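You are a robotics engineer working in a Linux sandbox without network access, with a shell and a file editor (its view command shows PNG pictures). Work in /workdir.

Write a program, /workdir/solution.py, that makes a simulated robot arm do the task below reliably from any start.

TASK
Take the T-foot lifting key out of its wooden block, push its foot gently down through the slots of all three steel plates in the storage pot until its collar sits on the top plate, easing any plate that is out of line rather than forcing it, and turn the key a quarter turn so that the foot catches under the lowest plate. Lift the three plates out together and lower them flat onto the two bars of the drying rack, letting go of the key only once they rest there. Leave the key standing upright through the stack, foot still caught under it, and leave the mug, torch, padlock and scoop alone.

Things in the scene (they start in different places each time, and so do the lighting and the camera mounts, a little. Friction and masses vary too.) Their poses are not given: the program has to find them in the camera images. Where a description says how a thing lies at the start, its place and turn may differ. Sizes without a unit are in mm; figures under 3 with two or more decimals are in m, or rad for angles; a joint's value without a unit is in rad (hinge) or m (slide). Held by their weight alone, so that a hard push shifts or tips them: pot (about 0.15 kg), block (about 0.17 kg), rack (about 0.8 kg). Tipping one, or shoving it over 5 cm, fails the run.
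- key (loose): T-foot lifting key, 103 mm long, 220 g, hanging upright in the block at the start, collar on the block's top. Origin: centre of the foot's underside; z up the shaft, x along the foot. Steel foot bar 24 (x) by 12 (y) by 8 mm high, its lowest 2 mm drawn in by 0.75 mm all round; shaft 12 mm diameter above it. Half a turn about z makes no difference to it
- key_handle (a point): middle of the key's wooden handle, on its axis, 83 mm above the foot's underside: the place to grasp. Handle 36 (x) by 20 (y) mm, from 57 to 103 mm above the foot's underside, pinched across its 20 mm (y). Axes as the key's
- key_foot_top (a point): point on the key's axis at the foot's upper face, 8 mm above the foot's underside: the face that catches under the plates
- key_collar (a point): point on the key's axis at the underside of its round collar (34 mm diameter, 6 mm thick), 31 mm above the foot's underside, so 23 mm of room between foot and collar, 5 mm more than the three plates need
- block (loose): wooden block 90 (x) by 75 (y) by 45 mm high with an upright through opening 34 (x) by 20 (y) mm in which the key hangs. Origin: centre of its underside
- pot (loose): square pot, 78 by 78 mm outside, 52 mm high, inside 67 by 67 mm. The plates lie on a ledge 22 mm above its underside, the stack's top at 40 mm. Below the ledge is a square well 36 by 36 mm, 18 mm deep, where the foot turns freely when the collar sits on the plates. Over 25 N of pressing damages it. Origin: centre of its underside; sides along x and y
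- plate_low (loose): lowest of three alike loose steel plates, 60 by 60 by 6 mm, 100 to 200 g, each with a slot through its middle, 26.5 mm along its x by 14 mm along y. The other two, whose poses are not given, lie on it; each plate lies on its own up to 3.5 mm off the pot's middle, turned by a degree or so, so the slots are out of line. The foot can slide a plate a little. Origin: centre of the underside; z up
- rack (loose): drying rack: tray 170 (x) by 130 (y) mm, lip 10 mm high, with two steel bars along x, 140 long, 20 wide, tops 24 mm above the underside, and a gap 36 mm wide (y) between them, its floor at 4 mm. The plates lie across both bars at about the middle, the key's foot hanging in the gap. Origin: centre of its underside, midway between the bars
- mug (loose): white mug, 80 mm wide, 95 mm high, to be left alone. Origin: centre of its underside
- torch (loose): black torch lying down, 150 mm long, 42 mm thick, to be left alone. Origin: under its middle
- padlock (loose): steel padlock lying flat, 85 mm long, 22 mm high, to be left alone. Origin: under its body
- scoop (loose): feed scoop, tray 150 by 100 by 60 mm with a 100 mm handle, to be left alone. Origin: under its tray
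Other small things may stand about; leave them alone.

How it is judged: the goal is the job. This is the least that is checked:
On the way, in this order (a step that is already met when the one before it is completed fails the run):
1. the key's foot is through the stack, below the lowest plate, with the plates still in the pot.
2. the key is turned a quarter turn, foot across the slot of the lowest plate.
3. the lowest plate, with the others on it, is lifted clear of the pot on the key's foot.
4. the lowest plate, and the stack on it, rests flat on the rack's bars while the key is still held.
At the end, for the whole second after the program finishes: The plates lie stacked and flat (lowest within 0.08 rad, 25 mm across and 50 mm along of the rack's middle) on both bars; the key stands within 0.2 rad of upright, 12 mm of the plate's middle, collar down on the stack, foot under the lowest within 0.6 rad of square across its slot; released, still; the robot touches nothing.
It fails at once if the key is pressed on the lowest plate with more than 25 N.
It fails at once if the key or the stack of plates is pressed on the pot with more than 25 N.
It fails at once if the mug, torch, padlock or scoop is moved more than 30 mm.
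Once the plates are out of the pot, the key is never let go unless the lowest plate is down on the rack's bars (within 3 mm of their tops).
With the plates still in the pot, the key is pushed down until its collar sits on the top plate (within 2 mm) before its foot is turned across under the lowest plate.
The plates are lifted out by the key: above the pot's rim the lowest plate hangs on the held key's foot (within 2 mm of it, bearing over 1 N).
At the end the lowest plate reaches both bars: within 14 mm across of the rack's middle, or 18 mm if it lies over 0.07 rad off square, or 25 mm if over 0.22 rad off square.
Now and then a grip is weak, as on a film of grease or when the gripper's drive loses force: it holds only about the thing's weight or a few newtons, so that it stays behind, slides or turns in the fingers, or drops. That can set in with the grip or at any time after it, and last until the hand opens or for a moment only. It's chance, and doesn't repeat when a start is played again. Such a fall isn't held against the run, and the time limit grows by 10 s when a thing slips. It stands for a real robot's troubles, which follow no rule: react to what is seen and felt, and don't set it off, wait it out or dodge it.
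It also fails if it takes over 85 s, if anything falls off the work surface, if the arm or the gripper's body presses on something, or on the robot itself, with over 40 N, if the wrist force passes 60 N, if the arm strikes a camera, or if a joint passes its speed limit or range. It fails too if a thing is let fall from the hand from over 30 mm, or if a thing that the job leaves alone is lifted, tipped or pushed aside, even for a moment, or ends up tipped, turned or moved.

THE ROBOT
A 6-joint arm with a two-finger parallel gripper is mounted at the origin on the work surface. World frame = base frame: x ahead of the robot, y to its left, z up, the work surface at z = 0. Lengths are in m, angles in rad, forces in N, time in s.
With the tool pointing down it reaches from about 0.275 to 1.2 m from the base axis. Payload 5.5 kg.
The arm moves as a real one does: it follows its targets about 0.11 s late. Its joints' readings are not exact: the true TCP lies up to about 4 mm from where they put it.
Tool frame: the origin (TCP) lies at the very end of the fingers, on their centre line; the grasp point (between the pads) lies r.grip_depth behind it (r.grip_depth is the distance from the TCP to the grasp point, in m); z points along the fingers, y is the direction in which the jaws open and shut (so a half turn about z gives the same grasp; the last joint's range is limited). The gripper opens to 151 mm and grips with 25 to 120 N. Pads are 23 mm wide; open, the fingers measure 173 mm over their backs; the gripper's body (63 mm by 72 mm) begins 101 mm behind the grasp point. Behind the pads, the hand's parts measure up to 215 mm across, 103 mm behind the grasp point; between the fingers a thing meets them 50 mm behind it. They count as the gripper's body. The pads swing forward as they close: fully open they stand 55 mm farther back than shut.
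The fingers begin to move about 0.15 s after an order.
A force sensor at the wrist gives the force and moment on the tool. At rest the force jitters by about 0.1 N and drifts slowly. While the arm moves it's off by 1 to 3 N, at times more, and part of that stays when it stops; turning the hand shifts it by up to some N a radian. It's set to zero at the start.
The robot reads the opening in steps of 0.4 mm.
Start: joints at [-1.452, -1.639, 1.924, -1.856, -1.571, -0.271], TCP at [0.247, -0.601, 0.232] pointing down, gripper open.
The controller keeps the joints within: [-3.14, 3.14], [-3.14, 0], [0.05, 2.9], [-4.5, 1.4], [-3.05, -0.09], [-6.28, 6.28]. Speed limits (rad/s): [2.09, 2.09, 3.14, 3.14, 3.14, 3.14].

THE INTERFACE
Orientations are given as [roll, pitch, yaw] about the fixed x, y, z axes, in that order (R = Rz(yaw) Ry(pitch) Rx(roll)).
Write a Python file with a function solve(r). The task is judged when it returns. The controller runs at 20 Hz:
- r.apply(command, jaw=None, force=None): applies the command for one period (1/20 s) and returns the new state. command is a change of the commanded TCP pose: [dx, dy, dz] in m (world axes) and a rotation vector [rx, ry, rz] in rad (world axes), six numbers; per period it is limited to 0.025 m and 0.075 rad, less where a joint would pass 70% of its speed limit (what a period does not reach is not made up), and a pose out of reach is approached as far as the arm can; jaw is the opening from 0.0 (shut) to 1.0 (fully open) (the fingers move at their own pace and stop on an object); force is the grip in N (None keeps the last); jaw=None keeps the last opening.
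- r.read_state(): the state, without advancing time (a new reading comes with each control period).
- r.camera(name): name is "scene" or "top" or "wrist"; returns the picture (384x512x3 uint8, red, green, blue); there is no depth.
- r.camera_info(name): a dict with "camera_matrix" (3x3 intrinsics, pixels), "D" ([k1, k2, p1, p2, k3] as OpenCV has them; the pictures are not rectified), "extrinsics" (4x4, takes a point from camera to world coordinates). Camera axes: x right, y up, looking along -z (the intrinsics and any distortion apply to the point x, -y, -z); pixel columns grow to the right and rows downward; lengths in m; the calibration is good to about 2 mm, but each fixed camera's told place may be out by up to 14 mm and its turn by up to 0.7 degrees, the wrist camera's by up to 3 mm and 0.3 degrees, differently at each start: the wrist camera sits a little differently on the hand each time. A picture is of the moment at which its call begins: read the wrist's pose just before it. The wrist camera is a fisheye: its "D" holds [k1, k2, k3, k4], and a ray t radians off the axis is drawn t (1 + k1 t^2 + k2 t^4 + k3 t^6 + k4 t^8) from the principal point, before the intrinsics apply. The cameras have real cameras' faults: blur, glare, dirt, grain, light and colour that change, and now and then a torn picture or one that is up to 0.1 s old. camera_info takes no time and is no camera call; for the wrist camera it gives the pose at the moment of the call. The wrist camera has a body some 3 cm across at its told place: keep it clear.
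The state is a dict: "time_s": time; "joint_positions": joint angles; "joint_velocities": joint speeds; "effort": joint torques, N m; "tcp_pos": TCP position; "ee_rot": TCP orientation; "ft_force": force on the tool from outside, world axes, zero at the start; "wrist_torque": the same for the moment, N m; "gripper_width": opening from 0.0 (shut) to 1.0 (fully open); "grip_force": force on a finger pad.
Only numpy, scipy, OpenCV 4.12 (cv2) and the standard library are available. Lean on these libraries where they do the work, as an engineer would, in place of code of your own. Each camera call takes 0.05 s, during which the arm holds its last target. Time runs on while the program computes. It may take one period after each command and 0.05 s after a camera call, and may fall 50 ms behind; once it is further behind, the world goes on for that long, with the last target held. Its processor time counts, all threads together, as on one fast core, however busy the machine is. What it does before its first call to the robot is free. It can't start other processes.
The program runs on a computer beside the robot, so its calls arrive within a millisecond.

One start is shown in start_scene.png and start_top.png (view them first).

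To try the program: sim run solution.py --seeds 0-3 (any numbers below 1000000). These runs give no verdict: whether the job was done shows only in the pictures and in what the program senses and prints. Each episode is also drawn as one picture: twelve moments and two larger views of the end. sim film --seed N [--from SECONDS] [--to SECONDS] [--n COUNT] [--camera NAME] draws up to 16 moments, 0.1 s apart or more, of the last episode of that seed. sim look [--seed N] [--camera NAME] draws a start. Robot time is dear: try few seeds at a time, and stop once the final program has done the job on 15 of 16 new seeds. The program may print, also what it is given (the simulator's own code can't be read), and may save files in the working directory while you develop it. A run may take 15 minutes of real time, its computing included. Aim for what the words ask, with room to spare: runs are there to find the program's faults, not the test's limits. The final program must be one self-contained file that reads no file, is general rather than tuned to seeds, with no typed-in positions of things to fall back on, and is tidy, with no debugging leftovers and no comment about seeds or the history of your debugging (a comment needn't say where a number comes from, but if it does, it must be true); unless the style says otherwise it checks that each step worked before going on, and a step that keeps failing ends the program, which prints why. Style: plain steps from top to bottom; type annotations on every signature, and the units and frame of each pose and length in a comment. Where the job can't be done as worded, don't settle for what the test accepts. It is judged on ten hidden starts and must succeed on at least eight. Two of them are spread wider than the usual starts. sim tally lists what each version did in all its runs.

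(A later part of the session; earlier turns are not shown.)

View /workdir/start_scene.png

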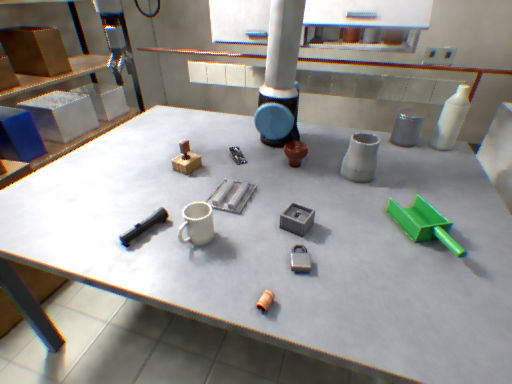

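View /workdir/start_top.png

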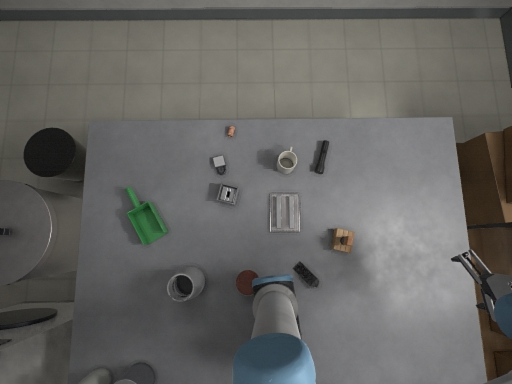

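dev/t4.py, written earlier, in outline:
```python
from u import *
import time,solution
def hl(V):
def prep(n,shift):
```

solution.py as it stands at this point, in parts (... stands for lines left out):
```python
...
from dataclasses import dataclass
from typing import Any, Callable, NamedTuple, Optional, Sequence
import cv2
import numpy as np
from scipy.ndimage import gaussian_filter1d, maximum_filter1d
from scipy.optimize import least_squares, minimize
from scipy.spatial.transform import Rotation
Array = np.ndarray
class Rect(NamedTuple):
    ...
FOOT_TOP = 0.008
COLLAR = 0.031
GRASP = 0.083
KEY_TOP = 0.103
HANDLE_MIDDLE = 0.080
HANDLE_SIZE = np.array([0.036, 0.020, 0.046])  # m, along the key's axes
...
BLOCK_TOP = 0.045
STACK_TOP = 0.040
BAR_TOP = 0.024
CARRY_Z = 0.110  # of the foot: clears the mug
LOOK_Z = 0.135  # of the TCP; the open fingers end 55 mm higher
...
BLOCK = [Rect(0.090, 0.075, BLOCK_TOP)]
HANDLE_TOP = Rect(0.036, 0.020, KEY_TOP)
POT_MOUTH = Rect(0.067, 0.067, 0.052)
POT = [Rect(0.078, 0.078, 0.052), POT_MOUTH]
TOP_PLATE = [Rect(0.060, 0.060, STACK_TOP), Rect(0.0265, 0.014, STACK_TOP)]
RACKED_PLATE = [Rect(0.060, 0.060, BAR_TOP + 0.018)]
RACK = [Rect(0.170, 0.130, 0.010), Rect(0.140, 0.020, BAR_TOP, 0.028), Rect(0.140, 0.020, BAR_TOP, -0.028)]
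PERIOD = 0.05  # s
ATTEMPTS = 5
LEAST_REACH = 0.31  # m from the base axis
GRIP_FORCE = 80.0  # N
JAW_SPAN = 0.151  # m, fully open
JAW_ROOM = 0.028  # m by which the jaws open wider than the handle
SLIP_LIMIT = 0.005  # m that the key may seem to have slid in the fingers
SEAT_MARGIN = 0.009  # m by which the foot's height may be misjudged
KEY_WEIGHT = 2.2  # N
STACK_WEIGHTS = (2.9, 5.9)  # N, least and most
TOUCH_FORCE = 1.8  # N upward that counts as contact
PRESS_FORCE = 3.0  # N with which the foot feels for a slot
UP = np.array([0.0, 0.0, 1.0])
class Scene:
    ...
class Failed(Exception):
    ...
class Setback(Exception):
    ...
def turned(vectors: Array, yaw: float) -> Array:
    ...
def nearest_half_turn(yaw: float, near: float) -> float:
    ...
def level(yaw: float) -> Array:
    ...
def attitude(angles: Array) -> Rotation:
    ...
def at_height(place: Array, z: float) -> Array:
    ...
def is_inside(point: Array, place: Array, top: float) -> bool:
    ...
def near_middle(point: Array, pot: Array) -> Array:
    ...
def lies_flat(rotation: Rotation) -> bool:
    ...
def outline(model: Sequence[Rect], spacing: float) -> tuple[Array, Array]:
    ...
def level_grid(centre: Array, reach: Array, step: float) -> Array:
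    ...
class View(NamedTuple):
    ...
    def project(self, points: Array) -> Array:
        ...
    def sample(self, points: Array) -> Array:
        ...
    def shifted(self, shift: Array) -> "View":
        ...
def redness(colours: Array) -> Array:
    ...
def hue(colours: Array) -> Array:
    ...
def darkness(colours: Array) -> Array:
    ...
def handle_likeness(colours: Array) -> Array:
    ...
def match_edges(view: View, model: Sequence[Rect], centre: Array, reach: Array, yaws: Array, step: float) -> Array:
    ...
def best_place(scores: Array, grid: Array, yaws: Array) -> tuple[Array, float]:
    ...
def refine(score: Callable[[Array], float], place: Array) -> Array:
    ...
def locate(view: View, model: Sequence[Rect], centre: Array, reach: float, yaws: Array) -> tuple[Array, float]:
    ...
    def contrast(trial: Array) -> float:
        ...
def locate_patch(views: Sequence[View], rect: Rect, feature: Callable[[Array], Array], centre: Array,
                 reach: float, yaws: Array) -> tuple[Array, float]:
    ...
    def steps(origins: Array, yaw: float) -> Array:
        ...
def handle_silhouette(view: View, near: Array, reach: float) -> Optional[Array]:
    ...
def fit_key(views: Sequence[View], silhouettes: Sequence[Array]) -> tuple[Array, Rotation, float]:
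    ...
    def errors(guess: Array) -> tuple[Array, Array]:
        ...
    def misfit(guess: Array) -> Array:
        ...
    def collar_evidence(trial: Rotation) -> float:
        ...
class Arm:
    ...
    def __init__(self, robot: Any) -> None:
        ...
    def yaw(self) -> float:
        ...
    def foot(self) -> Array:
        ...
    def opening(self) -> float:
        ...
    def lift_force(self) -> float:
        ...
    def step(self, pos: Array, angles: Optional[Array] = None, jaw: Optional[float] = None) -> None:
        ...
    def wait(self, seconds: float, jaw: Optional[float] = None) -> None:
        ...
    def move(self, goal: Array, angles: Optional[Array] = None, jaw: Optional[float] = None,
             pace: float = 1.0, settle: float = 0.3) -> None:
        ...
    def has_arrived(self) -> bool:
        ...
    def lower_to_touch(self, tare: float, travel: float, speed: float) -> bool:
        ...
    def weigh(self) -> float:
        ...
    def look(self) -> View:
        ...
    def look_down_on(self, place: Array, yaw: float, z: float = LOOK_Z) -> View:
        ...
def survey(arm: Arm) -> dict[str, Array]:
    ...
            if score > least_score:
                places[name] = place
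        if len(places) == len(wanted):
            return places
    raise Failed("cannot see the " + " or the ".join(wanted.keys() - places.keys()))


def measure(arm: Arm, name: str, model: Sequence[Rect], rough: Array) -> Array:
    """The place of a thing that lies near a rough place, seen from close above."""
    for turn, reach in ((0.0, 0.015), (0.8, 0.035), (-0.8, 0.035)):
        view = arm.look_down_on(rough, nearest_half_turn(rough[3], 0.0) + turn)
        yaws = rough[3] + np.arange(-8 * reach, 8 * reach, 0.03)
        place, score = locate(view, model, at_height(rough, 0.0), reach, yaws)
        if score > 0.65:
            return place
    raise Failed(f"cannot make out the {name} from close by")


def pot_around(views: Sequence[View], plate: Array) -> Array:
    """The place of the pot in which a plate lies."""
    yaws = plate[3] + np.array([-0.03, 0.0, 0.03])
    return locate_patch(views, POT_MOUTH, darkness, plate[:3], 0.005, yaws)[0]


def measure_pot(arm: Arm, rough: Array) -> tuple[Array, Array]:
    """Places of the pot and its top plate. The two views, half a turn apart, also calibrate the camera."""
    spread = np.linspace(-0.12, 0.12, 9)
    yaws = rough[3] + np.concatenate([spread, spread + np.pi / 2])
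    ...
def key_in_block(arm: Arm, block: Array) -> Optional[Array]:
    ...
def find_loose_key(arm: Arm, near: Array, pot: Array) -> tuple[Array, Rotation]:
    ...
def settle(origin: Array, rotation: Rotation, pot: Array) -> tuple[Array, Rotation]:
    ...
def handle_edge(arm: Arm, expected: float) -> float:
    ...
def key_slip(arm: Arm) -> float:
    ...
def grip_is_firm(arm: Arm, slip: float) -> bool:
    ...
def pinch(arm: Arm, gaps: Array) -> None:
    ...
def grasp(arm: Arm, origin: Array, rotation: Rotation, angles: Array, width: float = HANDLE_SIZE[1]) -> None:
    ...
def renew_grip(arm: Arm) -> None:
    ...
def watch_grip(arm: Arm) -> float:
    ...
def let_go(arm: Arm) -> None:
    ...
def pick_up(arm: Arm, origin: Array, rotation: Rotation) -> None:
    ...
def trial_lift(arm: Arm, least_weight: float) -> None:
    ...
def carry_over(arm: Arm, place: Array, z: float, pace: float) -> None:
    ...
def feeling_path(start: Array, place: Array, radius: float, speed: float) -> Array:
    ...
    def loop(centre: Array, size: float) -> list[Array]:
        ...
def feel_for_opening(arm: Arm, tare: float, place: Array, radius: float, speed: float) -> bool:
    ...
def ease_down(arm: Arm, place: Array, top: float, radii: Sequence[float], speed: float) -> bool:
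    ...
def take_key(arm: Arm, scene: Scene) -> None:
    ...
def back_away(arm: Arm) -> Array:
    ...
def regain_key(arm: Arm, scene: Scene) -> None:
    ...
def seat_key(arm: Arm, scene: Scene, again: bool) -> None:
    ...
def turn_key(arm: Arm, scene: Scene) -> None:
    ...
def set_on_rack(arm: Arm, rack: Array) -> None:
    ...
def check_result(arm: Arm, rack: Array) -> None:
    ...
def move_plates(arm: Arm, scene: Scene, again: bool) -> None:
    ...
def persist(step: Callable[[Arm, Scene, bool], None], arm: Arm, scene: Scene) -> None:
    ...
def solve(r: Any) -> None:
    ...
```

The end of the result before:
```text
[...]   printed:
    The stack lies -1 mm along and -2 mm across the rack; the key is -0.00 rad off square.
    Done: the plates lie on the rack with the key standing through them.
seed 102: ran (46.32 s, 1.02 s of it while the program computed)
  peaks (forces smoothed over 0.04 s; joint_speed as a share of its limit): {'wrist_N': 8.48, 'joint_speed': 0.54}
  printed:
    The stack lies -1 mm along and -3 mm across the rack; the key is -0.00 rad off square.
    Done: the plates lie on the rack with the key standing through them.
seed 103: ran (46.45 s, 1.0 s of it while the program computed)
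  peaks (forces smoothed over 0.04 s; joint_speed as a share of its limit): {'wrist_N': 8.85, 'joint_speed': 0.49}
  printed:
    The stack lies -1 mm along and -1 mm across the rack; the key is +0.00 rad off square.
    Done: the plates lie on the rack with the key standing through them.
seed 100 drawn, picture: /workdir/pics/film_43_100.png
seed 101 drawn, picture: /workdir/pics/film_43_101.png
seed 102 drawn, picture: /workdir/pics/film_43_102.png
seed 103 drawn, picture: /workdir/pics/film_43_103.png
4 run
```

```bash
cd /workdir; sim run solution.py --seeds 104-109 | grep -v printed; sim run solution.py --seeds 110-115 | grep -v printed; python3 -c "
import cv2,glob,numpy as np
ims=[]
for s in range(100,116):
    im=cv2.imread(sorted(glob.glob(f'pics/film_*_{s}.png'))[-1])[675+105:675+255,225:375]
    im=cv2.resize(im,(300,300),interpolation=cv2.INTER_CUBIC); cv2.putText(im,str(s),(2,14),0,.5,(0,255,255)); ims.append(im)
cv2.imwrite('dev/m.png',np.vstack([np.hstack(ims[i:i+4]) for i in range(0,16,4)]))"
```

View /workdir/dev/m.png

```text
seed 104: ran (48.06 s, 1.01 s of it while the program computed)
  peaks (forces smoothed over 0.04 s; joint_speed as a share of its limit): {'wrist_N': 8.22, 'joint_speed': 0.55}
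    The stack lies +0 mm along and -1 mm across the rack; the key is -0.02 rad off square.
    Done: the plates lie on the rack with the key standing through them.
seed 105: ran (44.6 s, 1.0 s of it while the program computed)
  peaks (forces smoothed over 0.04 s; joint_speed as a share of its limit): {'wrist_N': 7.45, 'joint_speed': 0.49}
    The stack lies +0 mm along and +2 mm across the rack; the key is -0.00 rad off square.
    Done: the plates lie on the rack with the key standing through them.
seed 106: ran (44.65 s, 1.05 s of it while the program computed)
  peaks (forces smoothed over 0.04 s; joint_speed as a share of its limit): {'wrist_N': 8.27, 'joint_speed': 0.49}
    The stack lies -1 mm along and -2 mm across the rack; the key is -0.02 rad off square.
    Done: the plates lie on the rack with the key standing through them.
seed 107: ran (44.18 s, 1.03 s of it while the program computed)
  peaks (forces smoothed over 0.04 s; joint_speed as a share of its limit): {'wrist_N': 8.69, 'joint_speed': 0.6}
    The stack lies -1 mm along and +1 mm across the rack; the key is -0.01 rad off square.
    Done: the plates lie on the rack with the key standing through them.
seed 108: ran (46.23 s, 0.98 s of it while the program computed)
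  peaks (forces smoothed over 0.04 s; joint_speed as a share of its limit): {'wrist_N': 8.29, 'joint_speed': 0.5}
    The stack lies +0 mm along and -1 mm across the rack; the key is +0.00 rad off square.
    Done: the plates lie on the rack with the key standing through them.
seed 109: ran (44.62 s, 1.02 s of it while the program computed)
  peaks (forces smoothed over 0.04 s; joint_speed as a share of its limit): {'wrist_N': 8.7, 'joint_speed': 0.51}
    The stack lies -1 mm along and -2 mm across the rack; the key is +0.02 rad off square.
    Done: the plates lie on the rack with the key standing through them.
seed 104 drawn, picture: /workdir/pics/film_49_104.png
seed 105 drawn, picture: /workdir/pics/film_49_105.png
seed 106 drawn, picture: /workdir/pics/film_49_106.png
seed 107 drawn, picture: /workdir/pics/film_49_107.png
seed 108 drawn, picture: /workdir/pics/film_49_108.png
seed 109 drawn, picture: /workdir/pics/film_49_109.png
6 run
seed 110: ran (52.6 s, 1.05 s of it while the program computed)
  peaks (forces smoothed over 0.04 s; joint_speed as a share of its limit): {'wrist_N': 8.36, 'joint_speed': 0.52}
    Setback at 21.0 s: the key does not come up firmly with its load.
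    The stack lies -0 mm along and -0 mm across the rack; the key is +0.01 rad off square.
    Done: the plates lie on the rack with the key standing through them.
seed 111: ran (45.64 s, 1.04 s of it while the program computed)
  peaks (forces smoothed over 0.04 s; joint_speed as a share of its limit): {'wrist_N': 8.5, 'joint_speed': 0.5}
    The stack lies +0 mm along and -1 mm across the rack; the key is +0.02 rad off square.
    Done: the plates lie on the rack with the key standing through them.
seed 112: ran (45.19 s, 1.04 s of it while the program computed)
  peaks (forces smoothed over 0.04 s; joint_speed as a share of its limit): {'wrist_N': 8.75, 'joint_speed': 0.54}
    The stack lies +1 mm along and -1 mm across the rack; the key is -0.01 rad off square.
    Done: the plates lie on the rack with the key standing through them.
seed 113: ran (58.88 s, 1.08 s of it while the program computed)
  peaks (forces smoothed over 0.04 s; joint_speed as a share of its limit): {'wrist_N': 8.58, 'joint_speed': 0.54}
    Renewing the grip at 23.4 s.
    Setback at 33.9 s: the key hangs on its collar, but the grip has given way.
    The stack lies -1 mm along and +3 mm across the rack; the key is +0.02 rad off square.
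    Done: the plates lie on the rack with the key standing through them.
seed 114: ran (44.64 s, 1.04 s of it while the program computed)
  peaks (forces smoothed over 0.04 s; joint_speed as a share of its limit): {'wrist_N': 8.64, 'joint_speed': 0.49}
    The stack lies +0 mm along and +0 mm across the rack; the key is -0.01 rad off square.
    Done: the plates lie on the rack with the key standing through them.
seed 115: ran (22.44 s, 1.14 s of it while the program computed)
  peaks (forces smoothed over 0.04 s; joint_speed as a share of its limit): {'wrist_N': 2.26, 'joint_speed': 0.56}
    Stopped: cannot make out the block from close by.
seed 110 drawn, picture: /workdir/pics/film_55_110.png
seed 111 drawn, picture: /workdir/pics/film_55_111.png
seed 112 drawn, picture: /workdir/pics/film_55_112.png
seed 113 drawn, picture: /workdir/pics/film_55_113.png
seed 114 drawn, picture: /workdir/pics/film_55_114.png
seed 115 drawn, picture: /workdir/pics/film_55_115.png
6 run
```

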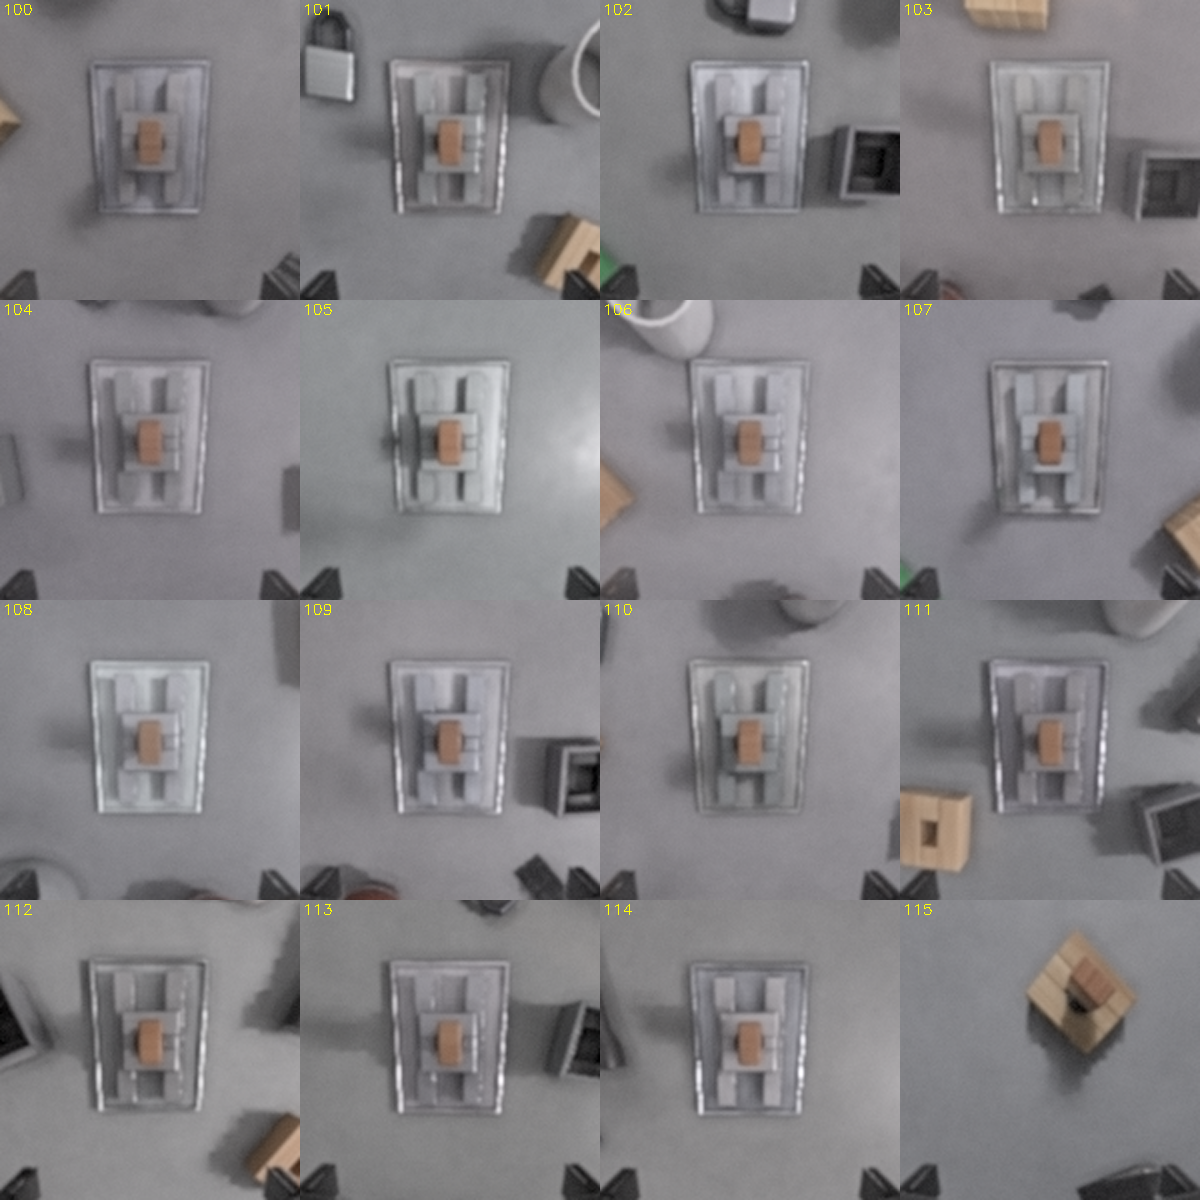

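```bash
cd /workdir; (cat solution.py dev/rec.txt; cat <<'E'
def solve(r): print(survey(Arm(Rec(r))))
E
) > dev/run.py; sim run dev/run.py --seeds 115; sim film --seed 113 --from 18 --to 33 --n 16 --camera wrist > dev/f.txt; cd dev; python3 -c "
from t4 import *
import glob,os
n=max(glob.glob('rec/*'),key=os.path.getmtime)[4:-4]; print(n)
v=prep(n,(0,0))[0][1]
g=level_grid(np.array([.55,0,.045]),np.array([.25,.5]),.001)
a=v.sample(g)[::-1,::-1].clip(0,255).astype('u1')
im=cv2.imread(open('f.txt').read().split()[-1])[...,::-1]
sheet([cv2.resize(im[y*225+85:y*225+160,x*300+112:x*300+187],(190,190),interpolation=cv2.INTER_CUBIC) for y in range(4) for x in range(4)],8,'m2.png')
sheet([a],1)"
```

View /workdir/dev/m.png

View /workdir/dev/m2.png

```text
seed 115: ran (6.38 s, 0.83 s of it while the program computed)
  peaks (forces smoothed over 0.04 s; joint_speed as a share of its limit): {'wrist_N': 2.26, 'joint_speed': 0.41}
  printed:
    rec 356517_0
    {'rack': array([ 0.589 ,  0.303 ,  0.    , -0.2908]), 'pot': array([0.583 , 0.081 , 0.    , 0.5746]), 'block': array([ 0.403 , -0.279 ,  0.    , -0.4508])}
seed 115 drawn, picture: /workdir/pics/film_56_115.png
1 run
356517_0
```

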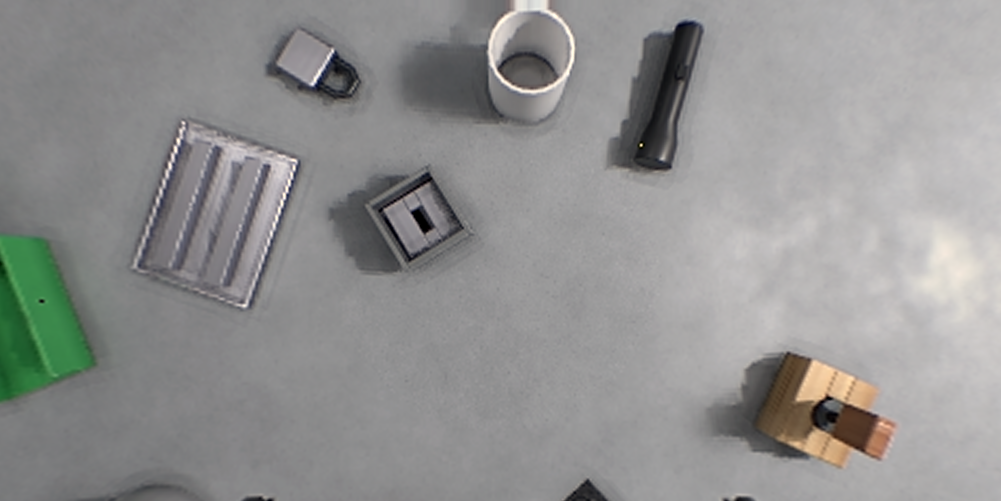

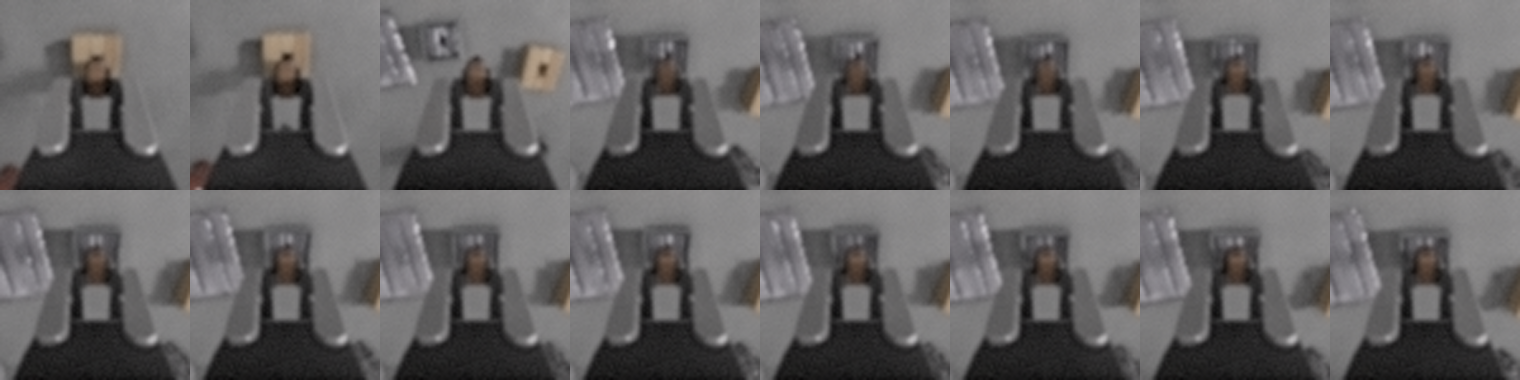

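```bash
cd /workdir; python3 - <<'E'
s=open('solution.py').read()
i=s.index("def measure(arm"); j=s.index("def pot_around")
s=s[:i]+'''def measure(arm: Arm, name: str, model: Sequence[Rect], rough: Array) -> Array:
    """The place of a thing that lies near a rough place. Ends with the camera close above it."""
    reach, step, yaws = np.full(2, 0.08), 0.002, np.arange(-np.pi / 2, np.pi / 2, 0.07)
    for turn in (0.0, 0.0, 0.8, -0.8):
        view, centre = arm.look_down_on(rough, nearest_half_turn(rough[3], 0.0) + turn), at_height(rough, 0.0)
        scores = match_edges(view, model, centre, reach, yaws, step)
        coarse = best_place(scores, level_grid(centre, reach, step), yaws)[0]
        place, score = locate(view, model, coarse[:3], 0.006, coarse[3] + np.linspace(-0.06, 0.06, 5))
        if score > 0.65:
            if np.linalg.norm(place[:2] - rough[:2]) < 0.015:
                return place
            rough = place
    raise Failed(f"cannot make out the {name} from close by")


'''+s[j:]
open('solution.py','w').write(s)
E
cd dev; cat > t8.py <<'E'
from t4 import *
import glob,types
for f in sorted(glob.glob('rec/*_0.*')):
    V=prep(f[4:-4],(0,0))
    if len(V)<5: continue
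    o=[]
    for k,m in ((2,TOP_PLATE),(3,RACK),(4,BLOCK)):
        s,v=V[k]; a=types.SimpleNamespace(look_down_on=lambda *x:v); c=at_height(v.pose[:3,3],0)
        t=time.process_time(); p=measure(a,'x',m,np.r_[c,0]); t=time.process_time()-t
        q,sc=locate(v,m,c,.015,np.arange(-1.57,1.57,.03))
        o.append((round(np.linalg.norm((p-q)[:2])*1e3,1),round(p[3]-q[3],3),round(t,2)))
    print(f,np.array(o).tolist())
E
python3 t8.py; cd ..; sim run solution.py --seeds 115-119 | grep -v "printed\|drawn"
```

```text
rec/352587_0.seq [[0.0, 0.001, 0.07], [0.1, 0.002, 0.33], [0.0, 0.001, 0.09]]
rec/357802_0.pkl [[0.1, 0.001, 0.07], [0.0, -0.0, 0.31], [0.0, -0.001, 0.09]]
rec/360499_0.pkl [[0.0, -0.001, 0.07], [0.0, -0.001, 0.6], [0.0, 0.002, 0.09]]
rec/364555_0.pkl [[0.0, 0.001, 0.07], [2.4, -0.002, 0.31], [0.1, 0.002, 0.09]]
rec/371909_0.pkl [[0.0, 0.001, 0.07], [0.0, -0.001, 0.29], [0.0, 0.0, 0.08]]
rec/376245_0.pkl [[0.0, -0.0, 0.07], [0.0, 0.0, 0.28], [0.0, 0.0, 0.09]]
rec/377387_0.seq [[0.0, -0.001, 0.07], [0.0, 0.0, 0.29], [0.0, 0.002, 0.08]]
rec/385202_0.pkl [[0.0, -0.001, 0.07], [0.0, 0.0, 0.31], [0.0, -0.001, 0.09]]
rec/388343_0.pkl [[0.0, -0.0, 0.07], [0.0, 0.0, 0.31], [0.0, 0.0, 0.09]]
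rec/393732_0.pkl [[0.0, 0.001, 0.07], [0.0, -0.001, 0.3], [0.0, 0.0, 0.09]]
rec/395538_0.pkl [[0.0, 0.002, 0.07], [0.0, -0.0, 0.31], [0.0, 0.0, 0.09]]
rec/399369_0.pkl [[0.0, -0.002, 0.07], [0.0, -0.0, 0.31], [0.1, -0.001, 0.09]]
seed 115: ran (54.83 s, 1.52 s of it while the program computed)
  peaks (forces smoothed over 0.04 s; joint_speed as a share of its limit): {'wrist_N': 8.78, 'joint_speed': 0.57}
    The stack lies +0 mm along and -1 mm across the rack; the key is -0.00 rad off square.
    Done: the plates lie on the rack with the key standing through them.
seed 116: ran (47.49 s, 1.24 s of it while the program computed)
  peaks (forces smoothed over 0.04 s; joint_speed as a share of its limit): {'wrist_N': 8.95, 'joint_speed': 0.53}
    The stack lies -1 mm along and -2 mm across the rack; the key is +0.01 rad off square.
    Done: the plates lie on the rack with the key standing through them.
seed 117: ran (46.13 s, 1.33 s of it while the program computed)
  peaks (forces smoothed over 0.04 s; joint_speed as a share of its limit): {'wrist_N': 8.51, 'joint_speed': 0.54}
    The stack lies -1 mm along and +0 mm across the rack; the key is +0.00 rad off square.
    Done: the plates lie on the rack with the key standing through them.
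seed 118: ran (46.83 s, 1.32 s of it while the program computed)
  peaks (forces smoothed over 0.04 s; joint_speed as a share of its limit): {'wrist_N': 8.54, 'joint_speed': 0.56}
    The stack lies -1 mm along and +3 mm across the rack; the key is +0.00 rad off square.
    Done: the plates lie on the rack with the key standing through them.
seed 119: ran (52.94 s, 1.39 s of it while the program computed)
  peaks (forces smoothed over 0.04 s; joint_speed as a share of its limit): {'wrist_N': 8.1, 'joint_speed': 0.51}
    Setback at 19.9 s: the key does not come up firmly with its load.
    The stack lies -1 mm along and -0 mm across the rack; the key is +0.00 rad off square.
    Done: the plates lie on the rack with the key standing through them.
5 run
```

```bash
cd /workdir; sim run solution.py --seeds 120-125 | grep -v "printed\|drawn"; sim run solution.py --seeds 126-131 | grep -v "printed\|drawn"; python3 -c "
import cv2,glob,os,numpy as np
ims=[];d=[]
for s in range(116,132):
    f=cv2.imread(max(glob.glob(f'pics/film_*_{s}.png'),key=os.path.getmtime))
    im=cv2.resize(f[780:930,225:375],(200,200),interpolation=cv2.INTER_CUBIC); cv2.putText(im,str(s),(2,14),0,.5,(0,255,255))
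    a=cv2.resize(np.vstack([f[65:185,60:280],f[515:635,960:1180]]),(184,200),interpolation=cv2.INTER_AREA)
    ims.append(np.hstack([im,a]))
cv2.imwrite('dev/m.png',np.vstack([np.hstack(ims[i:i+4]) for i in range(0,16,4)]))"; sim tally; grep -n -i "dbg\|seed\|open(" solution.py; awk 'length>120' solution.py; wc -l solution.py
```

View /workdir/dev/m.png

```text
seed 120: ran (11.32 s, 2.27 s of it while the program computed)
  peaks (forces smoothed over 0.04 s; joint_speed as a share of its limit): {'wrist_N': 2.27, 'joint_speed': 0.42}
    Stopped: cannot see the rack.
seed 121: ran (44.19 s, 1.59 s of it while the program computed)
  peaks (forces smoothed over 0.04 s; joint_speed as a share of its limit): {'wrist_N': 8.51, 'joint_speed': 0.55}
    The stack lies -0 mm along and -0 mm across the rack; the key is +0.01 rad off square.
    Done: the plates lie on the rack with the key standing through them.
seed 122: ran (42.98 s, 1.23 s of it while the program computed)
  peaks (forces smoothed over 0.04 s; joint_speed as a share of its limit): {'wrist_N': 8.34, 'joint_speed': 0.48}
    The stack lies -1 mm along and -0 mm across the rack; the key is +0.00 rad off square.
    Done: the plates lie on the rack with the key standing through them.
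seed 123: ran (44.12 s, 1.27 s of it while the program computed)
  peaks (forces smoothed over 0.04 s; joint_speed as a share of its limit): {'wrist_N': 8.25, 'joint_speed': 0.55}
    The stack lies +0 mm along and -0 mm across the rack; the key is +0.00 rad off square.
    Done: the plates lie on the rack with the key standing through them.
seed 124: ran (46.97 s, 1.52 s of it while the program computed)
  peaks (forces smoothed over 0.04 s; joint_speed as a share of its limit): {'wrist_N': 7.99, 'joint_speed': 0.52}
    The stack lies -0 mm along and -2 mm across the rack; the key is -0.01 rad off square.
    Done: the plates lie on the rack with the key standing through them.
seed 125: ran (48.51 s, 1.26 s of it while the program computed)
  peaks (forces smoothed over 0.04 s; joint_speed as a share of its limit): {'wrist_N': 8.3, 'joint_speed': 0.53}
    The stack lies +0 mm along and -1 mm across the rack; the key is -0.00 rad off square.
    Done: the plates lie on the rack with the key standing through them.
6 run
seed 126: ran (46.53 s, 1.27 s of it while the program computed)
  peaks (forces smoothed over 0.04 s; joint_speed as a share of its limit): {'wrist_N': 8.59, 'joint_speed': 0.54}
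    The stack lies +0 mm along and -0 mm across the rack; the key is -0.02 rad off square.
    Done: the plates lie on the rack with the key standing through them.
seed 127: ran (43.56 s, 1.31 s of it while the program computed)
  peaks (forces smoothed over 0.04 s; joint_speed as a share of its limit): {'wrist_N': 8.23, 'joint_speed': 0.55}
    The stack lies -1 mm along and +1 mm across the rack; the key is +0.02 rad off square.
    Done: the plates lie on the rack with the key standing through them.
seed 128: ran (52.56 s, 1.36 s of it while the program computed)
  peaks (forces smoothed over 0.04 s; joint_speed as a share of its limit): {'wrist_N': 9.01, 'joint_speed': 0.57}
    The stack lies +1 mm along and +1 mm across the rack; the key is +0.01 rad off square.
    Done: the plates lie on the rack with the key standing through them.
seed 129: ran (61.16 s, 1.41 s of it while the program computed)
  peaks (forces smoothed over 0.04 s; joint_speed as a share of its limit): {'wrist_N': 8.31, 'joint_speed': 0.49}
    Setback at 21.0 s: the key does not come up firmly with its load.
    Renewing the grip at 37.7 s.
    The stack lies -2 mm along and +1 mm across the rack; the key is +0.04 rad off square.
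    Done: the plates lie on the rack with the key standing through them.
seed 130: ran (45.61 s, 1.31 s of it while the program computed)
  peaks (forces smoothed over 0.04 s; joint_speed as a share of its limit): {'wrist_N': 8.53, 'joint_speed': 0.55}
    The stack lies +2 mm along and -1 mm across the rack; the key is -0.00 rad off square.
    Done: the plates lie on the rack with the key standing through them.
seed 131: ran (43.2 s, 1.25 s of it while the program computed)
  peaks (forces smoothed over 0.04 s; joint_speed as a share of its limit): {'wrist_N': 7.6, 'joint_speed': 0.49}
    The stack lies +1 mm along and -1 mm across the rack; the key is -0.02 rad off square.
    Done: the plates lie on the rack with the key standing through them.
6 run
versions 1-4: 9 runs
version 5, dev/run.py: 4 runs, on seeds 0-3; peak wrist force 10 N, highest fall 1 mm, largest shift of a thing to be left alone 529 mm
version 6, dev/run.py: 3 runs, on seeds 0-2; peak wrist force 10 N, highest fall 80 mm, largest shift of a thing to be left alone 527 mm
version 7, dev/run.py: 8 runs, on seeds 4-11; peak wrist force 60 N, highest fall 2 mm, largest shift of a thing to be left alone 534 mm
version 8, dev/run.py: 3 runs, on seeds 7-9; peak wrist force 66 N, highest fall 70 mm, largest shift of a thing to be left alone 210 mm
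version 9, dev/run.py: 4 runs, on seeds 2-5; peak wrist force 14 N, highest fall 81 mm, largest shift of a thing to be left alone 506 mm
version 10, dev/run.py: 2 runs, on seeds 5-6; peak wrist force 14 N, highest fall 70 mm, largest shift of a thing to be left alone 4 mm
version 11, dev/run.py: 3 runs, on seeds 0,6,9; peak wrist force 22 N, highest fall 70 mm, largest shift of a thing to be left alone 528 mm
version 12, dev/run.py: 2 runs, on seeds 5-6; peak wrist force 8 N, highest fall 2 mm, largest shift of a thing to be left alone 213 mm
version 13, dev/run.py: 1 runs, on seeds 6; peak wrist force 8 N, highest fall 1 mm, largest shift of a thing to be left alone 304 mm
version 14, solution.py: 16 runs, on seeds 100-115; peak wrist force 9 N, highest fall 2 mm, largest shift of a thing to be left alone 424 mm
version 15, dev/run.py: 1 runs, on seeds 115; peak wrist force 2 N, highest fall 0 mm, largest shift of a thing to be left alone 0 mm
version 16, solution.py as it stands: 17 runs, on seeds 115-131; peak wrist force 9 N, highest fall 2 mm, largest shift of a thing to be left alone 507 mm
890 solution.py
```

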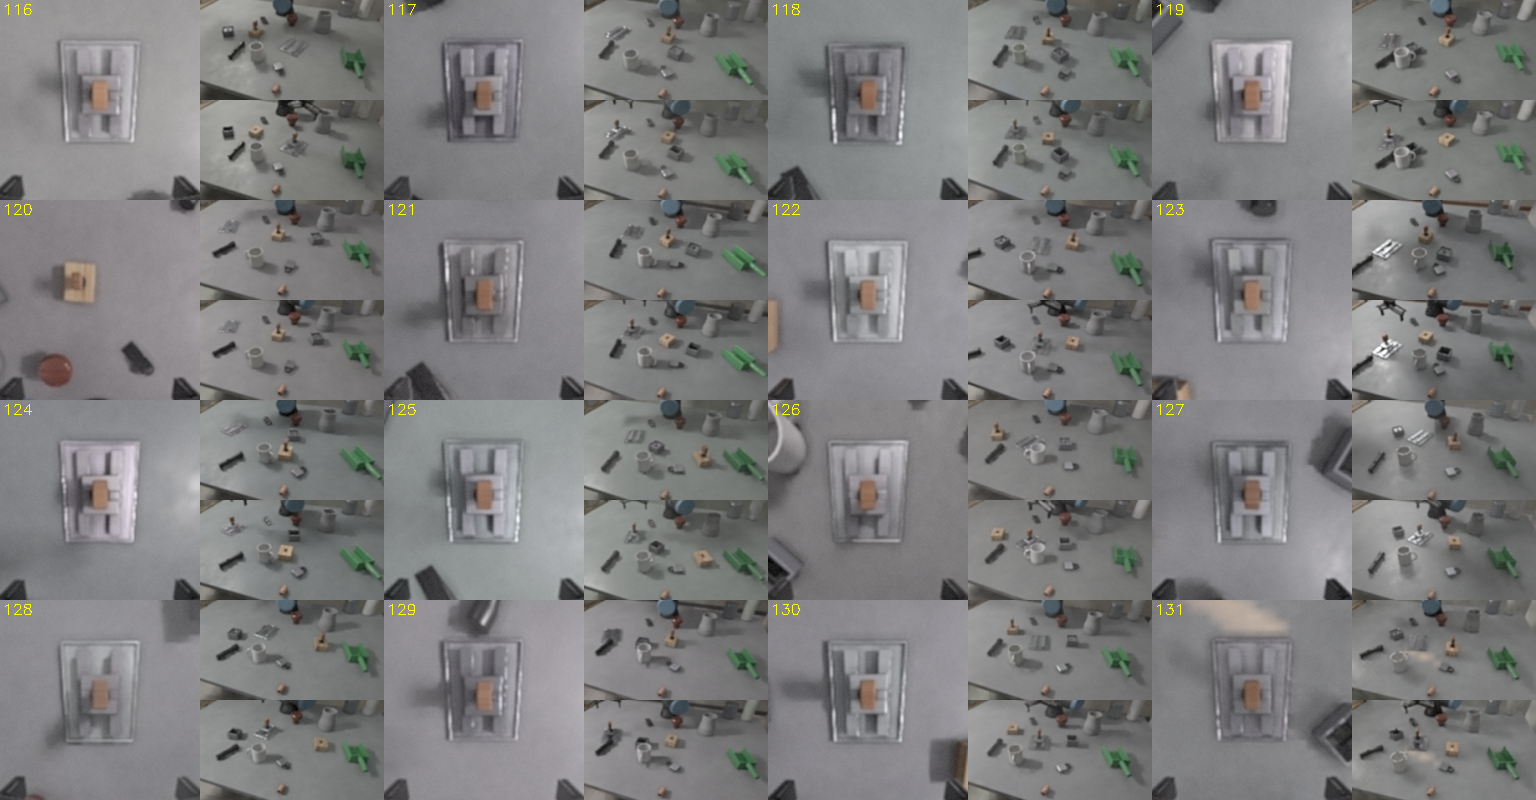

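```bash
cd /workdir; sim film --seed 120 --from 3.2 --to 9.6 --n 6 --camera wrist > dev/f.txt; cp $(awk '{print $2}' dev/f.txt) dev/m.png; python3 -c "
import numpy as np
for v,t,p,r in ((13,304,(.612,-.3547),(.5803,-.0565)),(12,213,(.5466,-.2734),(.4862,-.0692)),(8,210,(.4936,.166),(.4432,-.0373)),(5,529,(.413,-.2233),(.5128,.2918))):
    print('version',v,'tally',t,'pot-to-rack',round(1e3*np.linalg.norm(np.subtract(p,r))))"; rm -rf __pycache__
```

View /workdir/dev/m.png

```text
version 13 tally 304 pot-to-rack 300
version 12 tally 213 pot-to-rack 213
version 8 tally 210 pot-to-rack 209
version 5 tally 529 pot-to-rack 525
```

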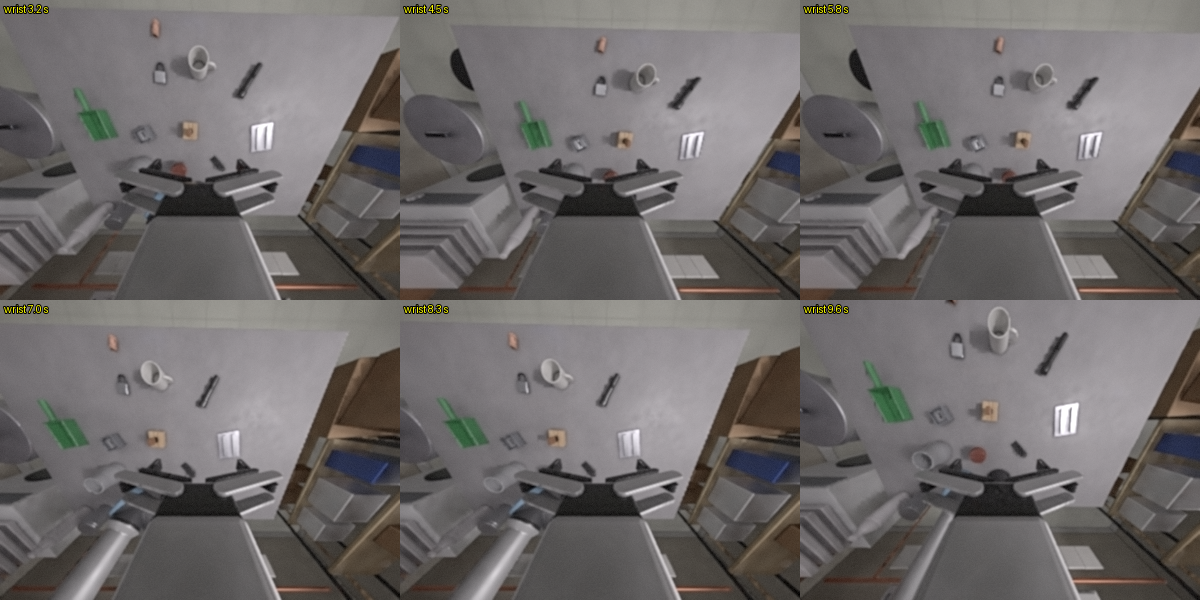

